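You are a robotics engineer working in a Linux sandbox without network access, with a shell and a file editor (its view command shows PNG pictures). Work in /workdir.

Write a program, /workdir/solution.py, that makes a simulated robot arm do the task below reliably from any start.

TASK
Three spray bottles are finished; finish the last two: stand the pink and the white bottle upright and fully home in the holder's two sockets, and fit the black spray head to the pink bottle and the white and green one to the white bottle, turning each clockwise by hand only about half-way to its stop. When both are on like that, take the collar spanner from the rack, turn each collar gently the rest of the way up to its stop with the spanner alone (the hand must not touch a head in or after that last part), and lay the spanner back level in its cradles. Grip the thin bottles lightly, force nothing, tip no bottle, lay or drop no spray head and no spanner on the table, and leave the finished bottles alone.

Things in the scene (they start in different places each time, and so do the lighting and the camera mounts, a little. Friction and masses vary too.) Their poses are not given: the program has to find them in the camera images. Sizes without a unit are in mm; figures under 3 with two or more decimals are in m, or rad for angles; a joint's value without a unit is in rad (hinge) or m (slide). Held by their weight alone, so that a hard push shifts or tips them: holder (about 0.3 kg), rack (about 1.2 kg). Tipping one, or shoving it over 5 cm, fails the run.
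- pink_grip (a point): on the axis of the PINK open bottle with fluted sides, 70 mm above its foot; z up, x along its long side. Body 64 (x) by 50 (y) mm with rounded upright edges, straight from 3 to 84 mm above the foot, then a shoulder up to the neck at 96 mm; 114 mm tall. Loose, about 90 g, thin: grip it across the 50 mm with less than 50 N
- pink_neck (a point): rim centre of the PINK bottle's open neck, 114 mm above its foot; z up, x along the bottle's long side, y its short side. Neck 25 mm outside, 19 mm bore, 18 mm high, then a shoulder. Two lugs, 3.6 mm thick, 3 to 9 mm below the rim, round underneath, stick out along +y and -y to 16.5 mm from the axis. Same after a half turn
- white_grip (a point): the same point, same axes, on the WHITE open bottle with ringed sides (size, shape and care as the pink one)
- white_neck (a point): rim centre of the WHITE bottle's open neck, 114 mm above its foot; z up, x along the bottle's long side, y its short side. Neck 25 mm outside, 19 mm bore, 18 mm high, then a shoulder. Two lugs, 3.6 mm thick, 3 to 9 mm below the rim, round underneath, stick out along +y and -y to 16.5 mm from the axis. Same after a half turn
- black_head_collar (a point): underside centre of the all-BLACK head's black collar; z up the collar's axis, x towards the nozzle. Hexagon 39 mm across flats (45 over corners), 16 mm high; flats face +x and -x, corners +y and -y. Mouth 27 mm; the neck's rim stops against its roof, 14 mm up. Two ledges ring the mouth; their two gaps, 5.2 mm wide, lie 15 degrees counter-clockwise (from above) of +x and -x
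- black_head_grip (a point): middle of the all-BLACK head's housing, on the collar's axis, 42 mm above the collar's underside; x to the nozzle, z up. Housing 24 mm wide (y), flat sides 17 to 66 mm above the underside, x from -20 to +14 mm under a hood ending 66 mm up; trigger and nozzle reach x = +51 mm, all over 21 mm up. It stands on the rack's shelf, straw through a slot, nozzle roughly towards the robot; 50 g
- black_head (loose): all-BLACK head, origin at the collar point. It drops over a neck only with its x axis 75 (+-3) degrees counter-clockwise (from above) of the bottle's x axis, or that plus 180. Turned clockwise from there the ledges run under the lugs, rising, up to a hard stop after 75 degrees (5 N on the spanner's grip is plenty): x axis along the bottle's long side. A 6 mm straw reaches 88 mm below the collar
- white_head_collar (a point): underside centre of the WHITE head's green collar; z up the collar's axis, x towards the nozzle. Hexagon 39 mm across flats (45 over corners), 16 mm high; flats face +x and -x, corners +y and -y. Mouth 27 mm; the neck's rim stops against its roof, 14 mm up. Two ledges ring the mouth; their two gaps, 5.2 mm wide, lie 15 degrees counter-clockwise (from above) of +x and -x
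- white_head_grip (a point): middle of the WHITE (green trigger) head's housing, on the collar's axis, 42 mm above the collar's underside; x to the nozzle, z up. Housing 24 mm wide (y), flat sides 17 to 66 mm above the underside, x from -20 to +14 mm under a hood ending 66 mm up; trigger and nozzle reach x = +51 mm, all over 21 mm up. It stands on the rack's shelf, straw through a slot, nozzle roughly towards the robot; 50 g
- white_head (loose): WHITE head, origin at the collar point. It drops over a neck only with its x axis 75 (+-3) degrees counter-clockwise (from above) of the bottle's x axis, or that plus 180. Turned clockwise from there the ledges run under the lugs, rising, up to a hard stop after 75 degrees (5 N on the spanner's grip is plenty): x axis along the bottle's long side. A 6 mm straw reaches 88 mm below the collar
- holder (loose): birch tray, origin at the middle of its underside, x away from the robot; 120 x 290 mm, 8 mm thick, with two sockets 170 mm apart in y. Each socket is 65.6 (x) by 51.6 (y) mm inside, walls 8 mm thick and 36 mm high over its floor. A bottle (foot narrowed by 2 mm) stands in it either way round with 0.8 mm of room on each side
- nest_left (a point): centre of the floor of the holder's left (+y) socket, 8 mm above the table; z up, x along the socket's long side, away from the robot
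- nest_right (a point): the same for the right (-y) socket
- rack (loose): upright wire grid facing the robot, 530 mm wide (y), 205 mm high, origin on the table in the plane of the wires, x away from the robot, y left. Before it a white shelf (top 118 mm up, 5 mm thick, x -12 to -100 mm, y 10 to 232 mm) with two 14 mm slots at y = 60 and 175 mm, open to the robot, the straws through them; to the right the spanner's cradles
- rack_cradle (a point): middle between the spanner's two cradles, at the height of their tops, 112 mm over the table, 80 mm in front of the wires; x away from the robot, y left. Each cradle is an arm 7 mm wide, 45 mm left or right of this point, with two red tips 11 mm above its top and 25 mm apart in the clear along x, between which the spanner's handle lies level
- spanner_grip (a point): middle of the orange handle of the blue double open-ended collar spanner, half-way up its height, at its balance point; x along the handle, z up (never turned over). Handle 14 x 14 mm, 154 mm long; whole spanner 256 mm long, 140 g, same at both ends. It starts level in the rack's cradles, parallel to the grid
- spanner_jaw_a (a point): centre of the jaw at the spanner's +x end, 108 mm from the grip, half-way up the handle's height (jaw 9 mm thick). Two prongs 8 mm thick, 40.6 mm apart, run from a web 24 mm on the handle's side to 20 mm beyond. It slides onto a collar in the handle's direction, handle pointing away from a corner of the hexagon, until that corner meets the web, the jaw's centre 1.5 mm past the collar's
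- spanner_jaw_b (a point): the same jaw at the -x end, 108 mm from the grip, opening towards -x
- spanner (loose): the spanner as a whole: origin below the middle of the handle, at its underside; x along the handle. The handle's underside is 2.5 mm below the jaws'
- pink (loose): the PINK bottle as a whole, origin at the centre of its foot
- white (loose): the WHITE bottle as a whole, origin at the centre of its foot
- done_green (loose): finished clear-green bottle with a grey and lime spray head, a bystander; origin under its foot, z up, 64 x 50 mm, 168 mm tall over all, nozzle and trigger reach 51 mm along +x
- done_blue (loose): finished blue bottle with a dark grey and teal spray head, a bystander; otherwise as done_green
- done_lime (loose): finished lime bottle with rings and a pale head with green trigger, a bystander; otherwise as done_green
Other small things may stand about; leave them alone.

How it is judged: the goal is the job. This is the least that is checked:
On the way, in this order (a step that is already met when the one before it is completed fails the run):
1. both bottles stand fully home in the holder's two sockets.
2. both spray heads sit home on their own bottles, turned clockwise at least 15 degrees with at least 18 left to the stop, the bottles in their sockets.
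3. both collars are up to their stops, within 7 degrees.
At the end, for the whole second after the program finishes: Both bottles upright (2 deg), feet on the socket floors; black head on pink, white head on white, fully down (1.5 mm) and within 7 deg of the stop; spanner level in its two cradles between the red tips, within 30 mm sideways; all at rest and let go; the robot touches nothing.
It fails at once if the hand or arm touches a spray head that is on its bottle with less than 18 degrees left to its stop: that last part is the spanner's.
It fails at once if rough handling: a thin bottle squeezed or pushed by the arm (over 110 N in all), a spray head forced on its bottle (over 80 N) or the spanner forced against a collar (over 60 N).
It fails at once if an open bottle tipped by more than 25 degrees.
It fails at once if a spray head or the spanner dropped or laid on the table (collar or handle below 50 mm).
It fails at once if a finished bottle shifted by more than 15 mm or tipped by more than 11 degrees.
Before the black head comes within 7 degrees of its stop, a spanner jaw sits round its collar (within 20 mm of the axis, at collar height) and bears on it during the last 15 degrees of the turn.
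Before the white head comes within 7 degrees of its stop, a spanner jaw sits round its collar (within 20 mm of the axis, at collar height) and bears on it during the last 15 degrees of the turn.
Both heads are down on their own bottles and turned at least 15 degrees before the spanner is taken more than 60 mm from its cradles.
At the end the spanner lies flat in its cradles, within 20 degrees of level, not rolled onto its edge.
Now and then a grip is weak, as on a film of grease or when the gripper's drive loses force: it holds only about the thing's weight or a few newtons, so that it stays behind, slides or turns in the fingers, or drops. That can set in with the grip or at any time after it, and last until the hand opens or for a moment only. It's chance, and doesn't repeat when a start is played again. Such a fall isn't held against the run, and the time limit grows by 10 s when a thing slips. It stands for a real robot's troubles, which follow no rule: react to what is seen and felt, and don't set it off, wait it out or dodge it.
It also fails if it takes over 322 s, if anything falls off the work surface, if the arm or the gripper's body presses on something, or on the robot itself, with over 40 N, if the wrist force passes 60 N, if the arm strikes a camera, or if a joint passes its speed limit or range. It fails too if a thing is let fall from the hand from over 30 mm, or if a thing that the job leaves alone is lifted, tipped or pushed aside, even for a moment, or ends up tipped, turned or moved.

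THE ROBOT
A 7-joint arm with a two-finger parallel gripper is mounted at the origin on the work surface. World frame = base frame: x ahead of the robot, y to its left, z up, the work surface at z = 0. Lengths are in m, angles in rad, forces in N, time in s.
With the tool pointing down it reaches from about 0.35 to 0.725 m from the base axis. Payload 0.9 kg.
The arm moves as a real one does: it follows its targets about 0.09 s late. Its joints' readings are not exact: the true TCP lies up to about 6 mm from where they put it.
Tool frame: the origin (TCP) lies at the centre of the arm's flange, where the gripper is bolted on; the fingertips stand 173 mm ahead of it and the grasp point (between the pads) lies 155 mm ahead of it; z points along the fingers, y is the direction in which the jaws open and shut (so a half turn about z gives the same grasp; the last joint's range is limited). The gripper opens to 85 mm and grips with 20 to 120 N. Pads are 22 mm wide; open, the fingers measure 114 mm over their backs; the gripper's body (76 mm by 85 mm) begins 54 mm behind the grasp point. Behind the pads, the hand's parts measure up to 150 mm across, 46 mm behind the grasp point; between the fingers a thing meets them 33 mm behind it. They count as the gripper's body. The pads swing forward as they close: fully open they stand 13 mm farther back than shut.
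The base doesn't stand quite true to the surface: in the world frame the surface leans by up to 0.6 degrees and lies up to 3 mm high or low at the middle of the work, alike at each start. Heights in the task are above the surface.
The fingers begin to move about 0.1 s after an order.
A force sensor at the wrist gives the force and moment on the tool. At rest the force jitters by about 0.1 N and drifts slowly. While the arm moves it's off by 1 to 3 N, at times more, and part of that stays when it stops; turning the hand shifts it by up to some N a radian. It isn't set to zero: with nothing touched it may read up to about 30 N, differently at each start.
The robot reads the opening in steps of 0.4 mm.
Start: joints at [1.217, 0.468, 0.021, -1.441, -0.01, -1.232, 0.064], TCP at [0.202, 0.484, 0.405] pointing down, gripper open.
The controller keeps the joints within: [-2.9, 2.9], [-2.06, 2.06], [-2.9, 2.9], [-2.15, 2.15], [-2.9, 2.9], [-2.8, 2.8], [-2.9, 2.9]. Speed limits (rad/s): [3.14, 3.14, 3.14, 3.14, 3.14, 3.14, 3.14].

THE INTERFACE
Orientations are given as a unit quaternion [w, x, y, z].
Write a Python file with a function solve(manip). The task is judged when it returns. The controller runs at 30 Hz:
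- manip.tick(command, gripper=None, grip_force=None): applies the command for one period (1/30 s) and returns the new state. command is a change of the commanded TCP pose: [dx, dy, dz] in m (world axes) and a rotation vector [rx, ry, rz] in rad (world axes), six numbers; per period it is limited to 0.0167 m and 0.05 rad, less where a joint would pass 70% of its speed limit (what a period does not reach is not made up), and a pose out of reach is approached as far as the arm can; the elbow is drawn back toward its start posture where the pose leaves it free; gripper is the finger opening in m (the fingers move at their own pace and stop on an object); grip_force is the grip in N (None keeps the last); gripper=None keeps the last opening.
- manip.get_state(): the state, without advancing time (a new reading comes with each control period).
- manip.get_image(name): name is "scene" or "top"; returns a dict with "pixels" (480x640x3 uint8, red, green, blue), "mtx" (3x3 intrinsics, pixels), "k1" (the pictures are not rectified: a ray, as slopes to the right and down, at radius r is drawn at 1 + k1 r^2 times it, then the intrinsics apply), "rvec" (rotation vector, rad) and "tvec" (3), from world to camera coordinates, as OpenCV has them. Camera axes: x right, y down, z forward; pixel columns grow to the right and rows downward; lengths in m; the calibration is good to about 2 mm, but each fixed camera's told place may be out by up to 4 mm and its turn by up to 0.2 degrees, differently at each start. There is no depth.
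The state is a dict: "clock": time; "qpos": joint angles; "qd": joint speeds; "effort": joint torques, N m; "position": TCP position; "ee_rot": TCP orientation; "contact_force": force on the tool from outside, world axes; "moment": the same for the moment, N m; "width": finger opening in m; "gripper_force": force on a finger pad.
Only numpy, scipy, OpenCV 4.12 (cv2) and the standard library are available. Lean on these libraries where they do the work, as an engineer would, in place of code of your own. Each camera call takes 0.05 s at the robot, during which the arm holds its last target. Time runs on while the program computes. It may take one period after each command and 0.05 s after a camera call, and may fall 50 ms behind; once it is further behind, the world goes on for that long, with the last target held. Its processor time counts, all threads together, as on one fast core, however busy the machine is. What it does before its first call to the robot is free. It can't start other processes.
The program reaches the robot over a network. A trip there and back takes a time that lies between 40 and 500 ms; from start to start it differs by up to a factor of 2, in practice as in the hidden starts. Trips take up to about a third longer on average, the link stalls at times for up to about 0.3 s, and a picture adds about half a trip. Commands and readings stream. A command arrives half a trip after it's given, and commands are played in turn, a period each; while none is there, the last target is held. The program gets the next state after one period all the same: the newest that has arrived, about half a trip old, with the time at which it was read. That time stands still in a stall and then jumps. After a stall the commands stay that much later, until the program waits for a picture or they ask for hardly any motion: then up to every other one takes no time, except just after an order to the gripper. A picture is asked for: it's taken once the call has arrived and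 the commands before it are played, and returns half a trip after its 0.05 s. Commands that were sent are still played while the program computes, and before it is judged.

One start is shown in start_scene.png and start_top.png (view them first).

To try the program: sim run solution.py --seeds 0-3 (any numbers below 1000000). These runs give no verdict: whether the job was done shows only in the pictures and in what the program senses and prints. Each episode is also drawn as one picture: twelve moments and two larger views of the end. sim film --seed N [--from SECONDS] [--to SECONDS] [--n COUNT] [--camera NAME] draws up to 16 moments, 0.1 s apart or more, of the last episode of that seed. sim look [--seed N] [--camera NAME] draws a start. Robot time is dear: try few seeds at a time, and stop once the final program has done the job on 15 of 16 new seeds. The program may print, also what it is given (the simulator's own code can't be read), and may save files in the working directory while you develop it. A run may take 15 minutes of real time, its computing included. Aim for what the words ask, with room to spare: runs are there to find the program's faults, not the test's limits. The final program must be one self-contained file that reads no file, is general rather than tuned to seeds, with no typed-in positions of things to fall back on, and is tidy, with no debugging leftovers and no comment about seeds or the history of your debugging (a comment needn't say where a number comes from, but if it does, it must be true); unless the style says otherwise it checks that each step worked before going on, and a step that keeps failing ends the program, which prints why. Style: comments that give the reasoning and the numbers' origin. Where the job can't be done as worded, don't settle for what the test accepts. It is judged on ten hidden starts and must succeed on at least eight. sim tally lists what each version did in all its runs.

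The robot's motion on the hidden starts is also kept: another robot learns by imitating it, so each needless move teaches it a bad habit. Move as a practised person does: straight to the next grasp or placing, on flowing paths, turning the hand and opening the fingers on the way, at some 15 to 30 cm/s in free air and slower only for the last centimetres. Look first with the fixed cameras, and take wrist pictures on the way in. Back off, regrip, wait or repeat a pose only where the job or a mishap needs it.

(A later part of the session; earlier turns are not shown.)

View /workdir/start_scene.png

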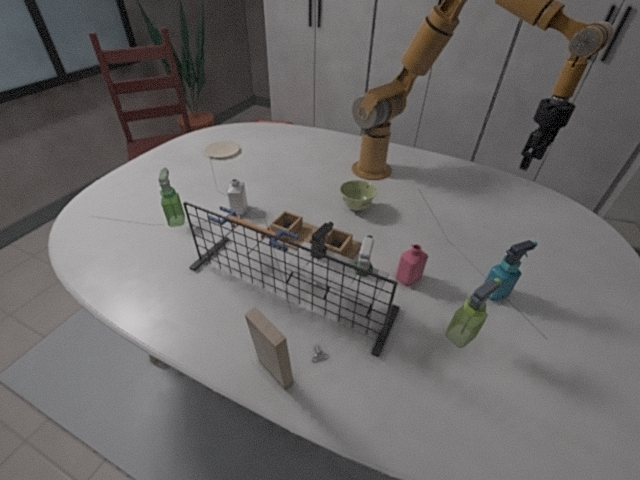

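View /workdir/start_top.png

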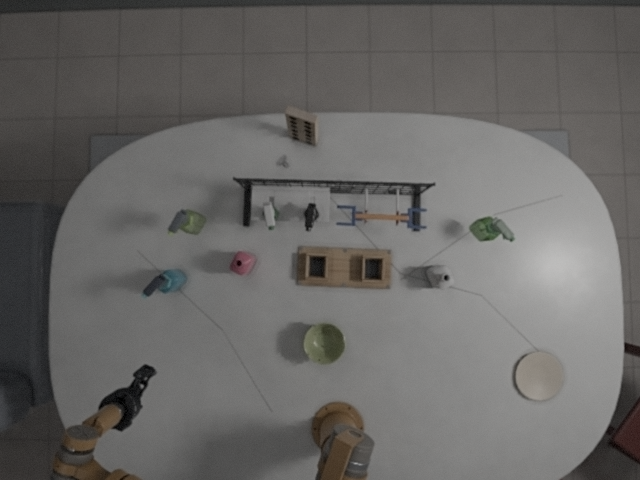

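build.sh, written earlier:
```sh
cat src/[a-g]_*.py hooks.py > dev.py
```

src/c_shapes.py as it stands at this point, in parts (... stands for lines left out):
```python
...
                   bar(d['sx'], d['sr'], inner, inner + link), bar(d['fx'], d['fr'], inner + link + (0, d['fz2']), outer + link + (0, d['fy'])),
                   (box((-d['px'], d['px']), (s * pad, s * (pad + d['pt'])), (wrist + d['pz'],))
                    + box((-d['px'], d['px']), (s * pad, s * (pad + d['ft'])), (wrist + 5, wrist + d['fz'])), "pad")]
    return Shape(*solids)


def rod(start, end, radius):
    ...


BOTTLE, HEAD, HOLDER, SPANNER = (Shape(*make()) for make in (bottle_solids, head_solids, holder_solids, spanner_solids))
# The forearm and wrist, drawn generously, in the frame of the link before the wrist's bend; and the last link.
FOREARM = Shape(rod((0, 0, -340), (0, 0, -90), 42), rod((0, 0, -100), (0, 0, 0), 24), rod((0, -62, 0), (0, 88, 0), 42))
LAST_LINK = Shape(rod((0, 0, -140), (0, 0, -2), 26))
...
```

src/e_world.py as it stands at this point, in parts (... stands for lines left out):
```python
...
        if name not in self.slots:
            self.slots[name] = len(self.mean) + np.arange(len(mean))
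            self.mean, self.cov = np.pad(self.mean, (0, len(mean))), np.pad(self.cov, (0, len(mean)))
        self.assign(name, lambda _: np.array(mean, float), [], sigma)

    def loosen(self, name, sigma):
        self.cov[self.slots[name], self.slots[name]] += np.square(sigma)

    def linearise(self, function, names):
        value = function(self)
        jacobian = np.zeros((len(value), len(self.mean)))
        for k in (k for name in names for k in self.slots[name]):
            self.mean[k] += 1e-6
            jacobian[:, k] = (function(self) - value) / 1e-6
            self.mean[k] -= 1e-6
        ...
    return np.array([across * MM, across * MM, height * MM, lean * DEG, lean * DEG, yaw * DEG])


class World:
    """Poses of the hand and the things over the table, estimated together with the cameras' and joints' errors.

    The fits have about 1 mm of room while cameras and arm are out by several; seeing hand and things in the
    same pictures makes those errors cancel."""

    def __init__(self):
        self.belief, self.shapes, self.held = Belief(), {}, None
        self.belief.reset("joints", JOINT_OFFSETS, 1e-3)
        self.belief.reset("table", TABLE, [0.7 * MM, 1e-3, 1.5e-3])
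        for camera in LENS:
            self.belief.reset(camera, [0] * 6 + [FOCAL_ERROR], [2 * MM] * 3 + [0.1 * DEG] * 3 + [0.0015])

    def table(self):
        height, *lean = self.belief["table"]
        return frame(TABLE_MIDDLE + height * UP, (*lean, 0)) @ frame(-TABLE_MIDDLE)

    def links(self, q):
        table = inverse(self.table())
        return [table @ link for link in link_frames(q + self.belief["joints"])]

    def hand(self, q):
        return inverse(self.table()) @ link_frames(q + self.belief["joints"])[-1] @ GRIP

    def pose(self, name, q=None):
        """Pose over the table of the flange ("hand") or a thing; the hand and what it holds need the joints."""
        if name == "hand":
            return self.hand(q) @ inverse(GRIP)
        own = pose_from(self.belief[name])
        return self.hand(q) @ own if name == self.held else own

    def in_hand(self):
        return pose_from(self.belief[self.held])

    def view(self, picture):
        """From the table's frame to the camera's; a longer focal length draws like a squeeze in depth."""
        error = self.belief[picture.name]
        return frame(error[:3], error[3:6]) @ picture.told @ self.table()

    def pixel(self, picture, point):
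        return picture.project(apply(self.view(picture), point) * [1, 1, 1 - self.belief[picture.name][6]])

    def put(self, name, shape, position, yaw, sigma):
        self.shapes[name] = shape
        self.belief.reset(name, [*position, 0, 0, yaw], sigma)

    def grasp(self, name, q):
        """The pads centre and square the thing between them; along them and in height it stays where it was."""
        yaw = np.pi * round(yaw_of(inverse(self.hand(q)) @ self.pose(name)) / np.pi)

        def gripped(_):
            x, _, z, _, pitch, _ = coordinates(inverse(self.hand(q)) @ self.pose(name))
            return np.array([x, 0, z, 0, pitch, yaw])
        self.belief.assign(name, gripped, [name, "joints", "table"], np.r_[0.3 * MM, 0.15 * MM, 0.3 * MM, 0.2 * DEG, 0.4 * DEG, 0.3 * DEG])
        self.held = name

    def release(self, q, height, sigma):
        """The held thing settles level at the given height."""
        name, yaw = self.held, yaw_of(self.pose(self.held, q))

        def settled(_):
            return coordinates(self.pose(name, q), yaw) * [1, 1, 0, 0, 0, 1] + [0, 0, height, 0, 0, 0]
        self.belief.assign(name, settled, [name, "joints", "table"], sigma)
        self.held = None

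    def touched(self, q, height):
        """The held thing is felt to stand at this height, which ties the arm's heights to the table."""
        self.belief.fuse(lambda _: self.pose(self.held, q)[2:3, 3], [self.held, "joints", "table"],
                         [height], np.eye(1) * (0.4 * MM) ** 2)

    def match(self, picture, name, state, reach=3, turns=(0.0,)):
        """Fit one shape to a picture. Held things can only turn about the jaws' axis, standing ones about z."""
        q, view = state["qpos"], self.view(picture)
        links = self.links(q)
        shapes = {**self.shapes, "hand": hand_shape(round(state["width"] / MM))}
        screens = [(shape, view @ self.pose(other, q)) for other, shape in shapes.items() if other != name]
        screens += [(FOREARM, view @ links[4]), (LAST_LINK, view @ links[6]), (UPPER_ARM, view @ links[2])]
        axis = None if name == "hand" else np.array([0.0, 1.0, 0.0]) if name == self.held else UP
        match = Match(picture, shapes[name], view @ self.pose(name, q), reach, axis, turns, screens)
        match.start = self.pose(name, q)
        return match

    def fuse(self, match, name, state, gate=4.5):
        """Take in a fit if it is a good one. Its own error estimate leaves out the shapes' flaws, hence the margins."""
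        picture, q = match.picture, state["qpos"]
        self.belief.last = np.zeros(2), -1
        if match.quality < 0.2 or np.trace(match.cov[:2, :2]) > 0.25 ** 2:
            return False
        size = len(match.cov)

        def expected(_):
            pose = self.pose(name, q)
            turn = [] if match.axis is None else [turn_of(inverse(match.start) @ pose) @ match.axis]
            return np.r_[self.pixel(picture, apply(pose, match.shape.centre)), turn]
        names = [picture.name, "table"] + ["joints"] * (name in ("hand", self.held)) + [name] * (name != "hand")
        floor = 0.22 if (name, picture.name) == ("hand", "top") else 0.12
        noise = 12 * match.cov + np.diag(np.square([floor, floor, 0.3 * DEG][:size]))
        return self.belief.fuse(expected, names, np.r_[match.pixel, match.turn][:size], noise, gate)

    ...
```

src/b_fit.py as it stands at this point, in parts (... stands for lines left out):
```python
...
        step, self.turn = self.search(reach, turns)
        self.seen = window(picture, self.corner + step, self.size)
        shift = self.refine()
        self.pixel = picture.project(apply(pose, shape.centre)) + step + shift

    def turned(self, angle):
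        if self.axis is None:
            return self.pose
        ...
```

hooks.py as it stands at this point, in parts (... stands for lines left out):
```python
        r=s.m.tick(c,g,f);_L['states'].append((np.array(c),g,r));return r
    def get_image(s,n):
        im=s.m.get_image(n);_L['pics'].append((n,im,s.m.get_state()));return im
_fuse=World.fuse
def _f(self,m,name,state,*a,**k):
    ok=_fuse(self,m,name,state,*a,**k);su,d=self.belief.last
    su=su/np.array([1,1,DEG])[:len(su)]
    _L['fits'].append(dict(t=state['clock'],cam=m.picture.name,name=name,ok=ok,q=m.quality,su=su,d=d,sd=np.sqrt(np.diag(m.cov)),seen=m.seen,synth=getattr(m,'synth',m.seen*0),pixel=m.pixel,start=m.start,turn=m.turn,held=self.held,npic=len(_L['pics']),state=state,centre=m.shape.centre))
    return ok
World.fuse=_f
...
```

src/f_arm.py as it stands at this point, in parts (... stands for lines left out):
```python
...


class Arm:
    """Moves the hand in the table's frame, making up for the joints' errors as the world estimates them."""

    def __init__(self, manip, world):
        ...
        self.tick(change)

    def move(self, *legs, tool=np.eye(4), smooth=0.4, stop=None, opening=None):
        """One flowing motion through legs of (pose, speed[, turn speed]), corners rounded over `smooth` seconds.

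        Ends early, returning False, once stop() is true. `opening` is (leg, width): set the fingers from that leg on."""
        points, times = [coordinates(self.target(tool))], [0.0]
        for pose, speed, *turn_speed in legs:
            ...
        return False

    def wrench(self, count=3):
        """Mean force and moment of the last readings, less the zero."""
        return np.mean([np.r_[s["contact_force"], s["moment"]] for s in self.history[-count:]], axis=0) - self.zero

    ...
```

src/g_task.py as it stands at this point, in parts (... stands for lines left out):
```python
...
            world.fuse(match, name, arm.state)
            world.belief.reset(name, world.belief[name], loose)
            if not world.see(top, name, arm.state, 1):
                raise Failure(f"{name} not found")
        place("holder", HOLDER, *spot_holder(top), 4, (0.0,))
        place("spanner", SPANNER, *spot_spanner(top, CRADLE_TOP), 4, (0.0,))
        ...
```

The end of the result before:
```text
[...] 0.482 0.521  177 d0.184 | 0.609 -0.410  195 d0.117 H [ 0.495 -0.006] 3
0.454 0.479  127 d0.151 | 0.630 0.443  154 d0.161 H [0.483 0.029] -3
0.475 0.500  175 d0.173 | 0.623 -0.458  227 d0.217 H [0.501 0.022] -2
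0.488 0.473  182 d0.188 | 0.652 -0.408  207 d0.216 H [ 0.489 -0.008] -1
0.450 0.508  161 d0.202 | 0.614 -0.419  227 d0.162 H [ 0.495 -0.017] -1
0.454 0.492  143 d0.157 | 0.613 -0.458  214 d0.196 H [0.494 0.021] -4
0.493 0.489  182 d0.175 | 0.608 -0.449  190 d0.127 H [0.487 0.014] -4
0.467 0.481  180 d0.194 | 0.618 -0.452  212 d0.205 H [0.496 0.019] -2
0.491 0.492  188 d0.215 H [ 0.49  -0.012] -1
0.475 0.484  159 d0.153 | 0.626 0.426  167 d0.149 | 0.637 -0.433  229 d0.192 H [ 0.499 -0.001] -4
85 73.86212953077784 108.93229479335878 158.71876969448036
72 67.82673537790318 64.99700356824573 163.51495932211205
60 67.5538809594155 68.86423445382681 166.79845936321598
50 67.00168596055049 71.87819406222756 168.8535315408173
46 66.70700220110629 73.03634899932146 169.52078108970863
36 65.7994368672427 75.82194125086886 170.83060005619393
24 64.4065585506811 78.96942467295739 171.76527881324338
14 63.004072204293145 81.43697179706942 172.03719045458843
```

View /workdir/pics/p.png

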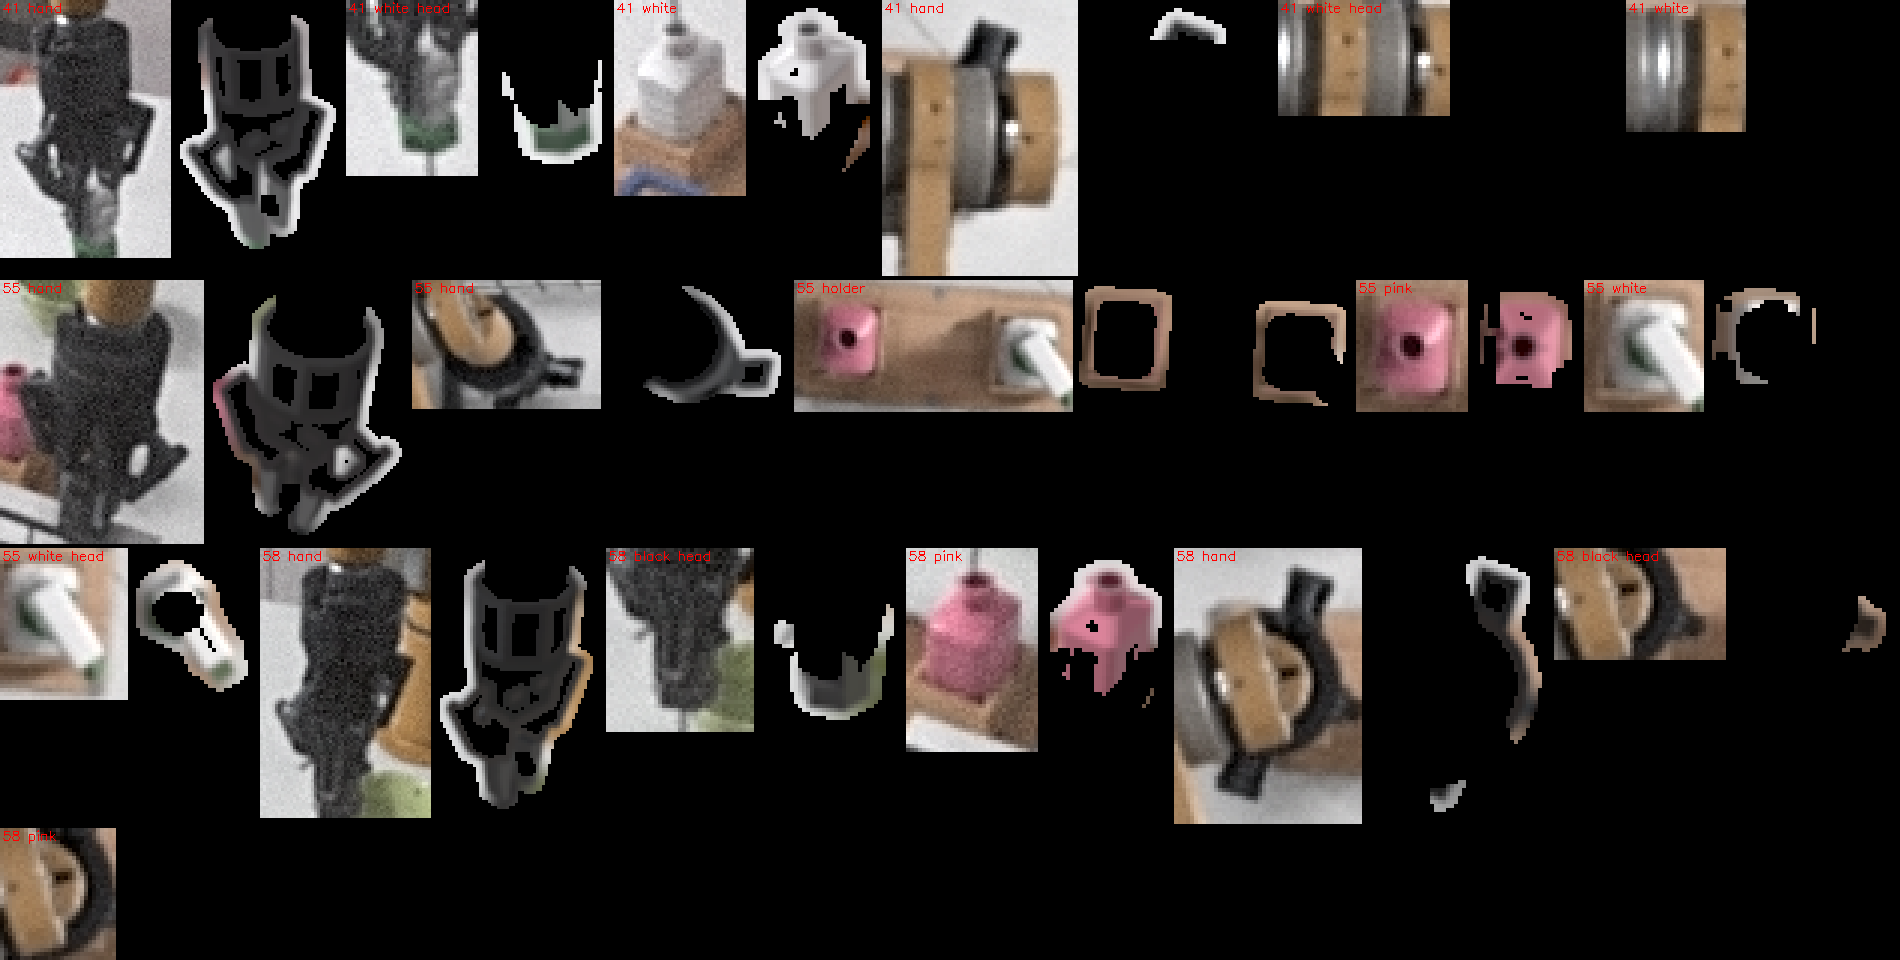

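```bash
cd /workdir; python3 - <<'E'
s=open('src/c_shapes.py').read()
s=s.replace("# The forearm and wrist","""NECK = Shape(*bottle_solids()[1:])
HEAD_AND_STRAW = Shape(*head_solids(), (ring(D['straw'], -88, 6) + ring(D['straw'], 0, 6), "=straw"))
# The forearm and wrist""").replace("gr0=37.5,","gr0=37.5, straw=2.5,")
open('src/c_shapes.py','w').write(s)

s=open('src/e_world.py').read()
a=s.index("class World:")
s=s[:a]+'''class World:
    """Poses of the hand and the things over the table, estimated together with the cameras' and joints' errors.

    The fits have about 1 mm of room while cameras and arm are out by several; seeing hand and things in the
    same pictures makes those errors cancel. Each thing's pose is kept relative to what carries it: the table
    (None), the hand or another thing."""

    def __init__(self):
        self.belief, self.shapes, self.carrier = Belief(), {}, {}
        self.belief.reset("joints", JOINT_OFFSETS, 1e-3)
        self.belief.reset("table", TABLE, [0.7 * MM, 1e-3, 1.5e-3])
        for camera in LENS:
            self.belief.reset(camera, [0] * 6 + [FOCAL_ERROR], [2 * MM] * 3 + [0.1 * DEG] * 3 + [0.0015])

    def table(self):
        height, *lean = self.belief["table"]
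        return frame(TABLE_MIDDLE + height * UP, (*lean, 0)) @ frame(-TABLE_MIDDLE)

    def own(self, name):
        return pose_from(self.belief[name])

    def pose(self, name, q=None):
        """Pose over the table of a thing or of the grasp point ("hand"), which needs the joints' readings."""
        if name is None:
            return np.eye(4)
        if name == "hand":
            return inverse(self.table()) @ link_frames(q + self.belief["joints"])[-1] @ GRIP
        return self.pose(self.carrier[name], q) @ self.own(name)

    def groups(self, name):
        """The numbers on which a pose depends."""
        return [] if name is None else ["joints", "table"] if name == "hand" else [name] + self.groups(self.carrier[name])

    def view(self, picture):
        """From the table's frame to the camera's."""
        error = self.belief[picture.name]
        return frame(error[:3], error[3:6]) @ picture.told @ self.table()

    def pixel(self, picture, point):
        return picture.project(apply(self.view(picture), point) * [1, 1, 1 - self.belief[picture.name][6]])

    def put(self, name, shape, position, yaw, sigma):
        self.shapes[name], self.carrier[name] = shape, None
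        self.belief.reset(name, [*position, 0, 0, yaw], sigma)

    def hand_over(self, name, carrier, q, fixed, sigma):
        """Give a thing a new carrier, whose touch sets the coordinates listed in `fixed` (index: value)."""
        def relative():
            return inverse(self.pose(carrier, q)) @ self.pose(name, q)
        yaw = yaw_of(relative())

        def settled():
            return np.array([fixed.get(k, c) for k, c in enumerate(coordinates(relative(), yaw))], float)
        self.belief.assign(name, settled, set(self.groups(name) + self.groups(carrier)), sigma)
        self.carrier[name] = carrier

    def confine(self, name, indices, values, sigma):
        """Take in that a fit holds some of a thing's coordinates near the given values."""
        self.belief.fuse(lambda: self.belief[name][indices], [name], values, np.diag(np.square(sigma)), np.inf)

    def match(self, picture, name, reach=3, turns=(0.0,)):
        """Fit one shape to a picture. Held things can only turn about the jaws' axis, standing ones about z."""
        q, view = picture.q, self.view(picture)
        shapes = {**self.shapes, "hand": hand_shape(round(picture.opening / MM))}
        screens = [(shape, view @ self.pose(other, q)) for other, shape in shapes.items() if other != name]
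        links = link_frames(q + self.belief["joints"])
        screens += [(shape, view @ inverse(self.table()) @ links[k]) for k, shape in ARM_LINKS.items()]
        shape, axis = shapes[name], None if name == "hand" else UP
        if self.carrier.get(name) == "hand":
            shape, axis = HEAD_AND_STRAW if shape is HEAD else shape, np.array([0.0, 1.0, 0.0])
        elif self.carrier.get(name) == "holder":
            shape, axis = NECK, None
        match = Match(picture, shape, view @ self.pose(name, q), reach, axis, turns, screens)
        match.name, match.start = name, self.pose(name, q)
        return match

    def fuse(self, match, gate=4.5):
        """Take in a fit if it is a good one. Its own error estimate leaves out the shapes' flaws, hence the margins."""
        picture, name, size = match.picture, match.name, len(match.cov)
        self.belief.last = np.zeros(2), -1
        if not match.good:
            return False

        def expected():
            pose = self.pose(name, picture.q)
            turn = [] if match.axis is None else [turn_of(inverse(match.start) @ pose) @ match.axis]
            return np.r_[self.pixel(picture, apply(pose, match.shape.centre)), turn]
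        floor = 0.25 if (name, picture.name) == ("hand", "top") else 0.12
        noise = 12 * match.cov + np.diag(np.square([floor, floor, 0.3 * DEG][:size]))
        groups = {picture.name, "table", *self.groups(name)}
        return self.belief.fuse(expected, groups, np.r_[match.pixel, match.turn][:size], noise, gate)

    def see(self, picture, name, reach=3):
        return self.fuse(self.match(picture, name, reach))


'''
s=s.replace("function(self)","function()").replace("lambda _: np.array(mean, float)","lambda: np.array(mean, float)")
open('src/e_world.py','w').write(s)

s=open('src/b_fit.py').read()
s=s.replace('''+ step + shift
''','''+ step + shift
        self.good = self.quality > 0.2 and np.trace(self.cov[:2, :2]) < 0.25 ** 2
''')
open('src/b_fit.py','w').write(s)
s=open('src/c_shapes.py').read()
s=s.replace("    return Shape(*solids)\n","    return Shape(*[(apply(inverse(GRIP), np.array(p) * MM) / MM, n) for p, n in solids])\n")
s+="ARM_LINKS = {2: UPPER_ARM, 4: FOREARM, 6: LAST_LINK}\n\n\n"
open('src/c_shapes.py','w').write(s)
s=open('hooks.py').read()
s=s.replace("def _f(self,m,name,state,*a,**k):\n    ok=_fuse(self,m,name,state,*a,**k)","def _f(self,m,*a,**k):\n    name=m.name;state=_M[0].get_state();ok=_fuse(self,m,*a,**k)").replace("held=self.held,npic=len(_L['pics']),state=state,","carrier=dict(self.carrier),npic=m.picture.idx,qpos=m.picture.q,opening=m.picture.opening,poses={n:self.pose(n,m.picture.q) for n in self.shapes},view=self.view(m.picture),")
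s=s.replace("_fuse=World.fuse","_pic=Arm.picture\ndef _p(self,n):\n    p=_pic(self,n);p.idx=len(_L['pics'])-1;return p\nArm.picture=_p\n_fuse=World.fuse")
open('hooks.py','w').write(s)
E
cat > src/f_arm.py <<'E'
# ---------------------------------------------------------------- moving

PERIOD = 1 / 30
START_JOINTS = [1.217, 0.468, 0.021, -1.441, -0.01, -1.232, 0.064]
FAST, TURN_SPEED = 0.27, 1.2        # m/s and rad/s in free air
# A reading answers a command some 0.4 s later and contact builds up 10 to 15 N per mm. Where contact may come,
# the hand therefore creeps, and the command leads the last reading by no more than LEAD.
CREEP, LEAD = 0.005, 1.5 * MM
ACCELERATION = 0.3
NO_TOOL = np.eye(4)


class Mishap(Exception):
    """A step went wrong in a way that another try may put right."""


def wrench_of(states):
    return np.array([np.r_[s["contact_force"], s["moment"]] for s in states])


class Arm:
    """Moves the hand in the table's frame, making up for the joints' errors as the world estimates them."""

    def __init__(self, manip, world):
        self.manip, self.world = manip, world
        self.history = [manip.get_state()]
        self.command = link_frames(START_JOINTS)[-1]
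        self.opening = self.grip_force = None
        self.held_width = None          # while something is gripped
        self.slipped = False            # the grip has been weak since this was last cleared
        self.zero = np.zeros(6)

    @property
    def state(self):
        return self.history[-1]

    def record(self, state):
        if state["clock"] > self.state["clock"]:
            self.history = self.history[-90:] + [state]
        self.slipped |= self.weak()

    def weak(self):
        return self.held_width is not None and self.state["gripper_force"] < 0.7 * self.grip_force

    def tick(self, change=np.zeros(6)):
        self.record(self.manip.tick(change, self.opening, self.grip_force))
        if self.held_width is not None and self.state["width"] < self.held_width - 5 * MM:
            self.held_width = None
            raise Mishap("it has slipped out of the fingers")

    def wait(self, seconds):
        for _ in range(round(seconds / PERIOD)):
            self.tick()

    def picture(self, name):
        """A picture with the joints' readings at its moment, about a third of the call's time before the call returns."""
        image, before = self.manip.get_image(name), self.state["clock"]
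        self.record(self.manip.get_state())
        picture = Picture(name, image)
        picture.q = self.state["qpos"] - self.state["qd"] * min((self.state["clock"] - before) / 3, 0.15)
        picture.opening = self.state["width"]
        flange = link_frames(self.state["qpos"])[-1]
        if np.linalg.norm(apply(flange, GRIP[:3, 3]) - apply(self.command, GRIP[:3, 3])) > 4 * MM > 0.3 * np.abs(self.state["qd"]).max():
            note('resync', (flange - self.command)[:3, 3] * 1e3)
            self.command = flange       # the controller has cut a command short, as it does at the edge of its reach
        return picture

    def grip(self, width, force):
        """Close on a thing; returns the joints' readings as the pads met it, or None if they got no firm hold.

        The order stops 8 mm short of the thing's width, so that a lost thing shows but is not pinched anew."""
        self.opening, self.grip_force = width - 8 * MM, force
        touch = None
        for _ in range(45):
            self.tick()
            if touch is None and self.state["gripper_force"] > 3:
                touch = self.state["qpos"]
            if self.state["gripper_force"] > 0.8 * force and abs(self.state["width"] - width) < 3 * MM:
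                self.held_width, self.slipped = self.state["width"], False
                return touch
        return None

    def let_go(self, opening):
        self.opening, self.held_width = opening, None
        self.wait(0.25)

    def error(self):
        """(shift, rotation) from the flange pose that the joints report to the true one."""
        q = self.state["qpos"]
        told, true = link_frames(q)[-1], link_frames(q + self.world.belief["joints"])[-1]
        return true[:3, 3] - told[:3, 3], true[:3, :3] @ told[:3, :3].T

    def actual(self, tool=NO_TOOL):
        """Where the last reading puts the grasp point, or a frame `tool` fixed to it."""
        return self.world.pose("hand", self.state["qpos"]) @ tool

    def target(self, tool=NO_TOOL):
        """Where the commands so far put it."""
        shift, rotation = self.error()
        flange = frame(self.command[:3, 3] + shift)
        flange[:3, :3] = rotation @ self.command[:3, :3]
        return inverse(self.world.table()) @ flange @ GRIP @ tool

    def step(self, pose, tool):
        shift, rotation = self.error()
        flange = self.world.table() @ pose @ inverse(GRIP @ tool)
        flange[:3, 3] -= shift
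        flange[:3, :3] = rotation.T @ flange[:3, :3]
        change = np.r_[flange[:3, 3] - self.command[:3, 3], turn_of(flange @ inverse(self.command))]
        self.command = flange
        self.tick(change)

    def move(self, *legs, tool=NO_TOOL, smooth=0.45, stop=None, opening=None):
        """One flowing motion through legs of (pose, speed[, turn speed]), corners rounded over `smooth` seconds.

        Ends early, returning False, once stop() is true. `opening` is (leg, width): set the fingers from that leg on."""
        points, times = [coordinates(self.target(tool))], [0.0]
        for pose, speed, *turn_speed in legs:
            points.append(coordinates(pose, points[-1][5]))
            change = points[-1] - points[-2]
            times.append(times[-1] + max(np.linalg.norm(change[:3]) / speed, 1e-3,
                                         np.linalg.norm(change[3:]) / (turn_speed or [TURN_SPEED])[0]))
        kernel = np.hanning(round(smooth / PERIOD) + 2)[1:-1]
        clock = np.arange(2 - len(kernel), np.ceil(times[-1] / PERIOD) + len(kernel)) * PERIOD
        path = [np.convolve(np.interp(clock, times, c), kernel / kernel.sum(), "valid") for c in np.transpose(points)]
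        for count, point in enumerate(np.transpose(path)):
            if opening and count * PERIOD - smooth / 2 >= times[opening[0]]:
                self.opening = opening[1]
            self.step(pose_from(point), tool)
            if stop and stop():
                return False
        return True

    def wrench(self, count=3):
        """Mean force and moment of the last readings, less the zero."""
        return wrench_of(self.history[-count:]).mean(0) - self.zero

    def tare(self):
        self.zero = wrench_of(self.history[-5:]).mean(0)

    def lower(self, goal, tool, tight, speed):
        """Lower `tool` onto `goal`, creeping through the `tight` (from, to) heights, until it is borne up.

        Returns the height above the goal at which it was, or None if it met nothing down to the last of them."""
        start = coordinates(inverse(goal) @ self.target(tool))
        height, pace, trim = start[2], 0.0, np.zeros(2)
        self.tare()
        for count in range(900):
            now = coordinates(inverse(goal) @ self.actual(tool))
            if now[2] < tight[-1][1]:
                break
            begin = next(high for high, low in tight if now[2] >= low)
            creeping = now[2] < begin
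            # The force reading is steady at a creep, so that even a thing that slides in a weak grip is felt.
            if self.wrench(2)[2] > 4 or creeping and self.wrench()[2] > 0.9:
                return now[2]
            if not creeping:
                self.zero += 0.1 * self.wrench(1)
            if count > 18 and np.abs(self.wrench()[:2]).max() < 1:
                trim = np.clip(trim - now[:2] * PERIOD, -MM, MM)      # the joints' friction leaves some 0.5 mm
            pace = min(pace + ACCELERATION * PERIOD, speed, CREEP + np.sqrt(ACCELERATION * max(height - begin, 0)))
            ahead = max(height - pace * PERIOD, min(height, min(now[2], begin) - LEAD))
            pace, height = (height - ahead) / PERIOD, ahead
            point = start * (1 + np.cos(np.pi * min(count / 7, 1))) / 2        # lines up as it sets off
            self.step(goal @ pose_from(np.r_[point[:2] + trim, height, point[3:]]), tool)
        return None


E
cat > src/g_task.py <<'E'
# ---------------------------------------------------------------- the job

HEAD_OF = {"pink": "black head", "white": "white head"}
COLLAR_HEIGHT = 0.100               # of a head's origin over its bottle's foot, when home
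OPEN_ANGLE = 75 * DEG               # of a head from its stop, where it drops over the lugs
HALF_TURN = level((0, 0, 0), np.pi)


def raised(pose, height):
    return frame(height * UP) @ pose


def at_height(pose, height):
    return raised(pose, height - pose[2, 3])


def facing(pose, other):
    """The pose or its half turn, whichever points more the other's way."""
    return pose if pose[:3, 0] @ other[:3, 0] > 0 else pose @ HALF_TURN


class Job:
    def __init__(self, manip):
        self.world = World()
        self.arm = Arm(manip, self.world)

    def survey(self):
        arm, world = self.arm, self.world
        top, scene = arm.picture("top"), arm.picture("scene")
        loose = spread(20, 0.2, 0.1, 20)

        def place(name, shape, position, yaw, reach, turns):
            world.put(name, shape, position, yaw, loose * [1, 1, 1, 1, 1, 4])
            world.fuse(world.match(top, name, reach, turns))
            world.belief.reset(name, world.belief[name], loose)
            if not world.see(top, name, 1):
                raise Failure(f"{name} not found")
        place("holder", HOLDER, *spot_holder(top), 4, (0.0,))
        place("spanner", SPANNER, *spot_spanner(top, CRADLE_TOP), 4, (0.0,))
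        spanner = world.pose("spanner")
        for name, feet in spot_bottles(top).items():
            feet = [f for f in feet if apply(inverse(spanner), f)[1] > 0.06]
            place(name, BOTTLE, feet[0], 0.0, 3, np.arange(-60, 61, 12) * DEG)
        slots = [apply(spanner, (d, 0, SHELF_TOP - CRADLE_TOP)) for d in SLOTS_FROM_CRADLE]
        def brightness(slot):
            return window(top, world.pixel(top, slot + (-0.01, 0, 0.066)).astype(int) - 2, np.array([5, 5])).mean()
        for name, slot in zip(("black head", "white head"), sorted(slots, key=brightness)):
            place(name, HEAD, slot, yaw_of(spanner) + np.pi / 2, 6, np.arange(-24, 25, 8) * DEG)
        for name in list(world.shapes):
            world.see(scene, name, 6)
        for picture in (scene, top):
            world.see(picture, "hand", 4)

    def glance(self, picture):
        """Update the hand and whatever shows of the holder and its load."""
        world = self.world
        world.see(picture, "hand")
        loaded = set(world.carrier.values())
        for name in world.shapes:
            if "holder" in world.groups(name) and (name not in loaded or name == "holder" and sum(c == "holder" for c in world.carrier.values()) < 2):
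                world.see(picture, name)

    def pick(self, name, height, width, force, clear, cameras):
        arm, world = self.arm, self.world
        here = arm.target()
        grip = facing(world.pose(name) @ frame(height * UP), here)
        legs = [(at_height(here, clear), FAST)] if here[2, 3] < clear else []
        arm.move(*legs, (at_height(grip, clear), FAST), (raised(grip, 0.012), 0.2), (grip, 0.05), opening=(len(legs), width + 0.022))
        q = arm.grip(width, force)
        if q is None:
            raise Mishap("no firm grip")
        flip = np.pi * round(yaw_of(inverse(grip) @ world.pose(name)) / np.pi)
        world.hand_over(name, "hand", q, {1: 0, 3: 0, 5: flip}, [0.3 * MM, 0.15 * MM, 0.3 * MM, 0.2 * DEG, 0.3 * DEG, 0.3 * DEG])
        for picture in [arm.picture(camera) for camera in cameras][::-1]:
            self.glance(picture)
        note('gripped', name, arm.state['width'], arm.state['gripper_force'], world.belief[name] * 1e3)

    def check_hold(self, name, picture):
        """See how the thing sits in the fingers. Returns how far out its height may be."""
        arm, world = self.arm, self.world
        match = world.match(picture, name)
        world.fuse(match, 0)
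        surprise, d = world.belief.last
        if not arm.slipped and match.good and d < 4.5:
            return 0.0
        before = world.belief[name].copy()
        for reach, turns in ((10, np.arange(-30, 31, 5) * DEG), (2, (0.0,))):
            world.belief.loosen(name, [0.01, 0, 0.01, 0, 15 * DEG, 0])
            if not world.fuse(world.match(picture, name, reach, turns)):
                raise Mishap("it is not seen in the fingers")
        note('SLIP', name, arm.slipped, arm.state['gripper_force'], (world.belief[name] - before) / [MM, MM, MM, DEG, DEG, DEG])
        arm.slipped = False
        return 3 * MM

    def insert(self, name, goal, tight, speed, doubt, correction):
        """Lower the held thing home. Where it catches, ease off, shift as correction() says, and go on."""
        arm, world = self.arm, self.world
        tool = world.own(name)
        tight = [(high + doubt, low - doubt) for high, low in tight]
        for attempt in range(8):
            height = arm.lower(goal, tool, tight, speed)
            now = coordinates(inverse(goal) @ arm.actual(tool))
            note('lowered', name, now * 1e3, arm.wrench(), 'weak' * arm.weak())
            if height is None or height < 0.005:
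                return goal, now[2]
            since, lever = arm.state["clock"] - 0.05, arm.actual(inverse(GRIP))[:3, 3] - arm.actual(tool)[:3, 3]
            arm.move((at_height(arm.target(tool), goal[2, 3] + height + 2 * MM), 0.03), tool=tool, smooth=0.1)
            for _ in range(30):
                arm.tick()
                if arm.actual(tool)[2, 3] > goal[2, 3] + height + MM:
                    break
            pulse = wrench_of([s for s in arm.history if s["clock"] >= since]) - arm.zero
            moment = pulse[:, 2] @ (pulse[:, 3:] + np.cross(lever, pulse[:, :3])) / (pulse[:, 2] @ pulse[:, 2])
            side = goal[:3, :3].T @ [-moment[1], moment[0], 0]
            note('caught', side * 1e3, pulse[:, 2].max())
            goal = goal @ correction(height, side, attempt)
            arm.move((raised(goal, height + 2 * MM), 0.01, 0.3), tool=tool, smooth=0.15)
            arm.wait(0.1)
        raise Mishap("it will not go in")

    def seat(self, name, side):
        arm, world = self.arm, self.world
        self.pick(name, 0.070, 0.050, 28, 0.165, ("top", "scene"))
        def socket():
            return facing(world.pose("holder") @ frame((0, side * 0.085, SOCKET_FLOOR)), arm.target(world.own(name)))
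        tool = world.own(name)
        here = arm.target(tool)
        beside = socket(); beside[:3, 3] += 0.085 * (here - socket())[:3, 3] / np.linalg.norm((here - socket())[:3, 3])
        arm.move((raised(here, 0.02), 0.12), (at_height(beside, 0.06), FAST), (at_height(socket(), 0.06), 0.2), (at_height(socket(), 0.052), 0.05), tool=tool)
        arm.wait(0.2)
        scene = arm.picture("scene")
        world.see(scene, "hand")
        doubt = self.check_hold(name, scene)
        def away(height, side, attempt):
            return frame(-1.1 * MM * np.clip(side / [0.02, 0.016, 1], -1, 1))
        goal, height = self.insert(name, socket(), [(0.0372, 0.031), (0.002, -0.003)], 0.04, doubt, away)
        world.belief.loosen("holder", spread(0.3 + 1e3 * np.linalg.norm((goal - socket())[:2, 3]), 0, 0, 0.2))
        world.hand_over(name, "holder", arm.state["qpos"], {2: SOCKET_FLOOR, 3: 0, 4: 0}, spread(0.2, 0.1, 0.1, 0.3))
        note('in holder', world.belief[name] * 1e3)
        world.confine(name, [0, 1, 5], [0, side * 0.085, np.pi * round(world.belief[name][5] / np.pi)], [0.5 * MM, 0.5 * MM, 1 * DEG])
        arm.opening, arm.held_width = 0.072, None
        arm.move((raised(goal, height), 0.02), tool=world.own(name) if 0 else tool, smooth=0.1)
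        arm.let_go(0.072)

    def fit(self, bottle):
        arm, world, name = self.arm, self.world, HEAD_OF[bottle]
        self.pick(name, 0.042, 0.024, 45, 0.22, ("top", "scene"))
        tool = world.own(name)
        here = arm.target(tool)
        def home():
            return facing(world.pose(bottle) @ frame(COLLAR_HEIGHT * UP), here) @ level((0, 0, 0), OPEN_ANGLE)
        arm.move((raised(here, 0.108), 0.2), (raised(home(), 0.118), FAST), (raised(home(), 0.112), 0.05), tool=tool)
        arm.wait(0.2)
        scene = arm.picture("scene")
        self.glance(scene)
        doubt = self.check_hold(name, scene)
        def towards(height, side, attempt):
            if height > 0.0125:
                return frame(1.1 * MM * side / np.linalg.norm(side))
            return level((0, 0, 0), (attempt + 1) * (-1) ** attempt * 2.5 * DEG)
        goal, height = self.insert(name, home(), [(0.104, 0.10)] * (doubt > 0) + [(0.0152, 0.0095), (0.0015, -0.003)], 0.1, doubt, towards)
        tool = world.own(name)
        down = raised(goal, height + 0.3 * MM)
        arm.move((down, 0.02), (down @ level((0, 0, 0), -OPEN_ANGLE / 2), 0.02, 0.6), tool=tool, smooth=0.25)
        arm.let_go(0.046)
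        arm.wait(0.1)
        note('turned', coordinates(inverse(home()) @ arm.actual(tool)) * 1e3, arm.wrench())
        world.belief.loosen("holder", spread(0.3, 0, 0, 0.2))
        world.belief.loosen(bottle, spread(0.4, 0, 0, 0.7))
        q = arm.state["qpos"]
        world.hand_over(name, bottle, q, {2: COLLAR_HEIGHT, 3: 0, 4: 0}, spread(0.3, 0.2, 0.2, 3))
        world.belief.mean[world.belief.slots[name][5]] = np.pi * round((world.belief[name][5] - 0.7) / np.pi) + OPEN_ANGLE / 2
        world.confine(name, [0, 1], [0, 0], [0.5 * MM] * 2)

    def left(self, name):
        return wrap(self.world.belief[name][5] - 0.5, np.pi) + 0.5

    def tighten(self, bottle, corner):
        arm, world, name = self.arm, self.world, HEAD_OF[bottle]
        def jaw(out, turned=0.0, aside=0.0):
            head = world.pose(name)
            return level(head[:3, 3] + 0.008 * UP, yaw_of(head) + corner - turned) @ frame((out, aside, 0))
        spanner = arm.target(world.own("spanner"))
        end = inverse(spanner) @ facing(spanner, jaw(0)) @ frame((-0.108, 0, 0.007))
        tool = world.own("spanner") @ end
        near = abs(corner) < 1
        out = 0.075 if near else 0.045
        here = arm.target()
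        arm.move((at_height(here, 0.2), 0.2), (at_height(jaw(out) @ inverse(tool), 0.2), FAST), (jaw(out) @ inverse(tool), 0.15))
        arm.wait(0.2)
        top, scene = arm.picture("top"), arm.picture("scene")
        self.glance(scene); self.glance(top)
        self.check_hold("spanner", scene)
        tool = world.own("spanner") @ end
        arm.tare()
        note('standoff', coordinates(inverse(jaw(0)) @ arm.target(tool)) * 1e3, [round(self.left(h) / DEG, 1) for h in HEAD_OF.values()])
        stop = lambda: np.linalg.norm(arm.wrench(2)[:3]) > 6
        ok = arm.move((jaw(0.036), 0.1), (jaw(0.024), 0.025), (jaw(0.001), 0.04), tool=tool, smooth=0.3, stop=stop)
        if not ok: raise Failure('jam')
        L = self.left(name)
        arm.move((jaw(0.001, L + 3 * DEG), 0.02, 0.5), tool=tool, smooth=0.3)
        arm.tare()
        ok = arm.move((jaw(0.001, L + 18 * DEG), 0.02, 0.12), tool=tool, smooth=0.1, stop=lambda: arm.wrench()[5] > 0.1)
        turned = wrap(yaw_of(jaw(0)) - yaw_of(arm.actual(tool)))
        note('stop', not ok, (turned - L) / DEG, arm.wrench(), 'weak' * arm.weak())
        back = turned - 4 * DEG
        arm.move((jaw(0.001, back), 0.02, 0.3), (jaw(0.038, back), 0.06), (jaw(0.062, back, 0.025) if near else jaw(0.042, back), 0.1), tool=tool, smooth=0.3)
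        world.belief.assign(name, lambda: world.belief[name] - [0, 0, 0, 0, 0, L], [name], spread(0.5, 0, 0, 8))
        world.belief.loosen(bottle, spread(0.4, 0, 0, 0.5))
        world.belief.loosen("holder", spread(2.5, 0, 0, 2))

    def run(self):
        arm, world = self.arm, self.world
        self.survey()
        left, right = sorted(("pink", "white"), key=lambda n: -world.pose(n)[1, 3])
        self.seat(left, 1); self.seat(right, -1)
        self.fit(right); self.fit(left)
        cradle = world.pose("spanner")
        self.pick("spanner", 0.007, 0.014, 80, 0.22, ())
        self.tighten(right, 30 * DEG); self.tighten(left, -90 * DEG)
        tool = world.own("spanner")
        here = arm.target(tool)
        cradle = facing(cradle, here)
        arm.move((at_height(here, 0.195), 0.2), (at_height(cradle, 0.195), FAST), (raised(cradle, 0.02), 0.15), tool=tool)
        arm.wait(0.2)
        top, scene = arm.picture("top"), arm.picture("scene")
        self.glance(scene); self.glance(top)
        doubt = self.check_hold("spanner", scene)
        tool = world.own("spanner")
        height = arm.lower(cradle, tool, [(0.0015 + doubt, -0.003 - doubt)], 0.04)
        note('laid', coordinates(inverse(cradle) @ arm.actual(tool)) * 1e3, arm.wrench())
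        world.hand_over("spanner", None, arm.state["qpos"], {2: CRADLE_TOP, 3: 0, 4: 0}, spread(1, 0.3, 0.2, 1))
        arm.let_go(0.034)
        arm.move((raised(arm.target(), 0.1), 0.2))
        arm.wait(0.1)
        top, scene = arm.picture("top"), arm.picture("scene")
        self.glance(scene); self.glance(top)
        note('end', world.see(scene, "spanner"), [round(self.left(h) / DEG, 1) for h in HEAD_OF.values()], world.belief['joints'] * 1e3, world.belief['table'] * 1e3)


def solve(manip):
    job = Job(manip)
    try:
        job.run()
    except (Failure, Mishap) as failure:
        note("stopped:", failure)
        job.arm.held_width = None; job.arm.wait(1); job.arm.picture("top"); job.arm.picture("scene")
E
sh build.sh; sim run dev.py --seeds 2-5
```

```text
seed 2: ran (85.14 s, 2.24 s of it while the program computed)
  peaks (forces smoothed over 0.04 s; joint_speed as a share of its limit): {'wrist_N': 17.41, 'joint_speed': 0.52}
  printed:
    5.1 gripped pink 0.04961 30.33 [ -0.38   0.   -68.59   0.    -1.53   0.  ]
    9.3 lowered pink [ 0.32  0.06 31.49  0.12 -0.29 -0.47] [-0.24 -0.11  1.79  0.02  0.04 -0.  ] 
    10.5 caught [27.72  4.82 -0.  ] 15.92
    13.7 lowered pink [ 0.03 -0.19 -0.26 -0.34  0.46 -0.39] [-0.35 -0.49  1.44 -0.08  0.07  0.02] 
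    13.7 in holder [-1.07 84.48  8.    0.    0.   -0.39]
    18.3 gripped white 0.04961 30.88 [ -0.54   0.   -70.07   0.     0.14   0.  ]
    22.3 lowered white [ 0.08 -0.05 31.87 -0.18  0.5  -0.58] [ 0.01  0.1   1.61  0.01  0.06 -0.01] 
    23.5 caught [ -8.9  -22.99  -0.01] 12.64
    24.6 lowered white [ 0.02 -1.18 31.53 -1.87  1.71 -0.63] [-0.95 -1.29  1.22 -0.35  0.24 -0.01] 
    25.8 caught [-12.09 -29.88  -0.01] 8.537
    28.5 lowered white [ 0.2   0.44  0.13 -0.21  0.22  0.04] [ 0.01 -0.01  2.2   0.05  0.04  0.  ] 
    28.5 in holder [  1.35 -82.36   8.     0.     0.     0.04]
    32.8 gripped white head 0.0235 45.93 [   -0.23     0.     -41.96     0.       0.06 -3141.59]
    39.7 lowered white head [-0.2   1.13  0.35  2.01 -0.46 -0.5 ] [ 0.1  -0.02  1.66  0.03 -0.03  0.  ] 
    41.5 turned [   0.63   -0.15    0.27    1.98    0.28 -641.32] [-0.32  0.02  9.51  0.16 -0.15  0.03]
    45.5 gripped black head 0.0235 44.82 [    0.04     0.     -40.49     0.       1.63 -3141.59]
    52.0 lowered black head [-0.43  0.56  0.11  0.94 -0.08 -0.52] [-0.2   0.31  1.39  0.05  0.06  0.01] 
    53.8 turned [   0.45    0.26    0.08    1.99    1.5  -653.25] [-0.06  0.3   8.05  0.2  -0.09  0.03]
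    56.8 gripped spanner 0.01268 78.79 [ 0.11  0.   -6.84  0.   -0.94  0.  ]
    60.4 standoff [75.04  0.3   0.03  0.05 -0.47 -0.22] [np.float64(36.9), np.float64(38.0)]
    65.2 stop True 10.1 [-0.93 -0.48 -0.07 -0.04  0.07  0.13] 
    70.8 SLIP spanner True 81.57 [ 1.53  0.   -3.48 -0.   -0.57 -0.  ]
    70.8 standoff [46.96  7.23 -2.32  0.05 10.4  35.2 ] [np.float64(37.3), np.float64(-0.4)]
    75.4 stop True 9.746 [-0.07  0.38 -0.02 -0.06  0.02  0.11] 
    81.5 laid [-0.05  0.16  0.6   0.02  0.54 -0.54] [-0.28  0.33  1.15  0.02  0.04  0.01]
    83.7 end True [np.float64(0.8), np.float64(-0.4)] [ 3.23 -6.91 -0.44 -2.34  7.43  4.87  0.  ] [ 2.98 -9.35 -1.27]
    log 5 af10
seed 3: ran (98.12 s, 2.21 s of it while the program computed)
  peaks (forces smoothed over 0.04 s; joint_speed as a share of its limit): {'wrist_N': 21.48, 'joint_speed': 0.52}
  printed:
    5.5 gripped white 0.04998 28.99 [  0.34   0.   -68.94   0.    -2.     0.  ]
    10.3 lowered white [ 0.11  0.02 31.57 -0.08  0.47 -0.6 ] [-0.03 -0.07  0.95  0.01  0.03  0.  ] 
    11.4 caught [20.55 -9.09 -0.  ] 22.45
    13.0 lowered white [ 0.5  -0.05 31.26  0.12 -1.35 -0.55] [-0.9  -0.02  1.27 -0.04  0.18 -0.01] 
    13.8 caught [ 25.12 -10.61  -0.  ] 6.987
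    15.3 lowered white [ 0.15  0.18 31.53  0.18 -0.47 -0.31] [ 0.19 -0.1   1.08  0.01 -0.02 -0.01] 
    16.6 caught [-30.31 -15.51   0.  ] 9.127
    19.1 lowered white [-0.34 -0.02 -0.3  -0.22  0.92 -0.46] [-1.48 -0.3   2.34 -0.08  0.24 -0.01] 
    19.1 in holder [-1.44 87.4   8.    0.    0.   -0.46]
    24.2 gripped pink 0.04998 30.74 [ -1.18   0.   -70.47   0.    -0.43   0.  ]
    28.5 lowered pink [-0.2  -0.01 31.97 -0.15  0.73 -0.51] [-0.05  0.21  0.95  0.01  0.02  0.01] 
    29.7 caught [ 17.54 -13.96   0.02] 14.49
    33.3 lowered pink [-0.09  0.06  0.11 -0.12  0.88 -0.4 ] [-0.96  0.44  1.95  0.03  0.16  0.01] 
    33.3 in holder [ -1.05 -83.98   8.     0.     0.    -0.4 ]
    37.8 gripped black head 0.0235 46.01 [   -0.15     0.     -42.01     0.      -0.21 -3141.59]
    42.8 lowered black head [ 0.05 -0.21 13.96  0.48 -0.81 -0.66] [-0.12  0.05  0.93  0.   -0.02  0.  ] 
    43.7 caught [-4.8  26.06  0.03] 1.271
    47.0 lowered black head [ 0.07 -0.21  0.3  -0.15 -0.86 -0.6 ] [-0.28  0.16  1.62  0.05  0.07  0.  ] 
    48.8 turned [   0.39    1.28    0.22    2.76    0.58 -644.  ] [-0.12 -0.04  8.17  0.09  0.01  0.02]
    52.9 gripped white head 0.0235 45.85 [    0.11     0.     -41.01     0.       1.3  -3141.59]
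    58.5 lowered white head [ 0.33 -0.7  10.67 -1.01 -1.36 -0.47] [ 0.53 -0.24  0.95 -0.04 -0.05 -0.  ] 
    59.5 caught [  1.25 -60.07  -0.11] 1.434
    62.5 lowered white head [-0.09 -0.2   0.05  0.05 -0.81 -0.56] [-0.53  0.19  1.32  0.03  0.06  0.  ] 
    64.3 turned [   0.48    0.12    0.03    1.78    1.07 -587.51] [-0.59 -0.03  9.24  0.12  0.2   0.03]
    67.4 gripped spanner 0.01268 78.82 [ 0.24  0.   -7.17  0.   -1.04  0.  ]
    71.3 standoff [75.28  0.03 -0.08 -0.15 -0.75 -3.16] [np.float64(37.6), np.float64(38.8)]
    76.3 stop True 9.936 [-0.09 -0.48  0.31 -0.07  0.03  0.1 ] 
    82.2 standoff [48.66  7.72  0.14 -0.2   0.95 43.98] [np.float64(1.4), np.float64(39.3)]
    87.0 stop True 9.016 [-0.49 -0.64  0.6  -0.07  0.02  0.1 ] 
    94.0 laid [-0.02  0.25  0.31  0.47  0.43 -0.63] [-0.26  0.03  1.84  0.09  0.06  0.02]
    96.6 end True [np.float64(1.7), np.float64(-0.9)] [ 3.57 -7.1  -0.52 -1.92  7.13  4.74  0.02] [ 2.98 -9.81 -1.4 ]
    log 6 5a2b
seed 4: ran (32.84 s, 0.89 s of it while the program computed)
  peaks (forces smoothed over 0.04 s; joint_speed as a share of its limit): {'wrist_N': 22.07, 'joint_speed': 0.14}
  printed:
    6.2 gripped white 0.05036 29.57 [  0.52   0.   -69.23   0.    -1.57   0.  ]
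    10.7 lowered white [-0.01 -0.   31.79 -0.44  1.4  -0.5 ] [-0.5   0.21  1.65  0.    0.06  0.  ] 
    11.4 caught [  9.39 -20.95   0.  ] 13.4
    13.1 lowered white [ 0.4   0.09 31.79  0.46 -1.13 -0.52] [-0.29  0.13  1.16 -0.03  0.05  0.  ] 
    14.3 caught [  6.32 -12.75   0.  ] 12.1
    16.0 lowered white [ 0.71  0.2  31.56  0.41 -1.68 -0.15] [-1.5  -0.74  0.97  0.03  0.22  0.02] 
    16.9 caught [ 7.19 -9.86  0.  ] 2.127
    18.6 lowered white [ 0.02 -0.24 31.76  0.07 -0.24 -1.11] [ 0.09 -0.42  1.45 -0.06  0.01 -0.01] 
    19.8 caught [ 3.39 16.96 -0.  ] 11.87
    21.1 lowered white [ 0.17  0.84 31.58 -1.33 -0.45  0.44] [-1.22 -0.78  0.99 -0.14  0.25 -0.01] 
    22.3 caught [18.47 17.1  -0.  ] 4.207
    23.5 lowered white [ 1.08  2.16 31.5  -1.09 -1.53  2.9 ] [-1.41 -0.26  1.11  0.01  0.29  0.07] 
    24.7 caught [13.93 19.1  -0.  ] 10.08
    25.6 lowered white [ 1.29  2.78 31.63 -0.72 -1.78  4.03] [ 0.56  0.63  1.1   0.14 -0.07  0.04] 
    26.8 caught [-2.59 12.72 -0.  ] 9.692
    27.9 lowered white [ 1.02  2.9  31.57 -0.61 -1.97  4.43] [-1.04  0.88  1.53  0.16  0.24  0.  ] 
    29.0 caught [-5.45 -0.97 -0.  ] 7.869
    29.3 stopped: it will not go in
    log 4 6234
seed 5: ran (11.08 s, 0.99 s of it while the program computed)
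  peaks (forces smoothed over 0.04 s; joint_speed as a share of its limit): {'wrist_N': 10.06, 'joint_speed': 0.2}
  printed:
    5.5 gripped white 0.04998 1.896 [ -0.17   0.   -69.2    0.    -1.51   0.  ]
    7.9 stopped: it is not seen in the fingers
    log 3 e379
seed 2 drawn, picture: /workdir/pics/film_27_2.png
seed 3 drawn, picture: /workdir/pics/film_27_3.png
seed 4 drawn, picture: /workdir/pics/film_27_4.png
seed 5 drawn, picture: /workdir/pics/film_27_5.png
4 run
```

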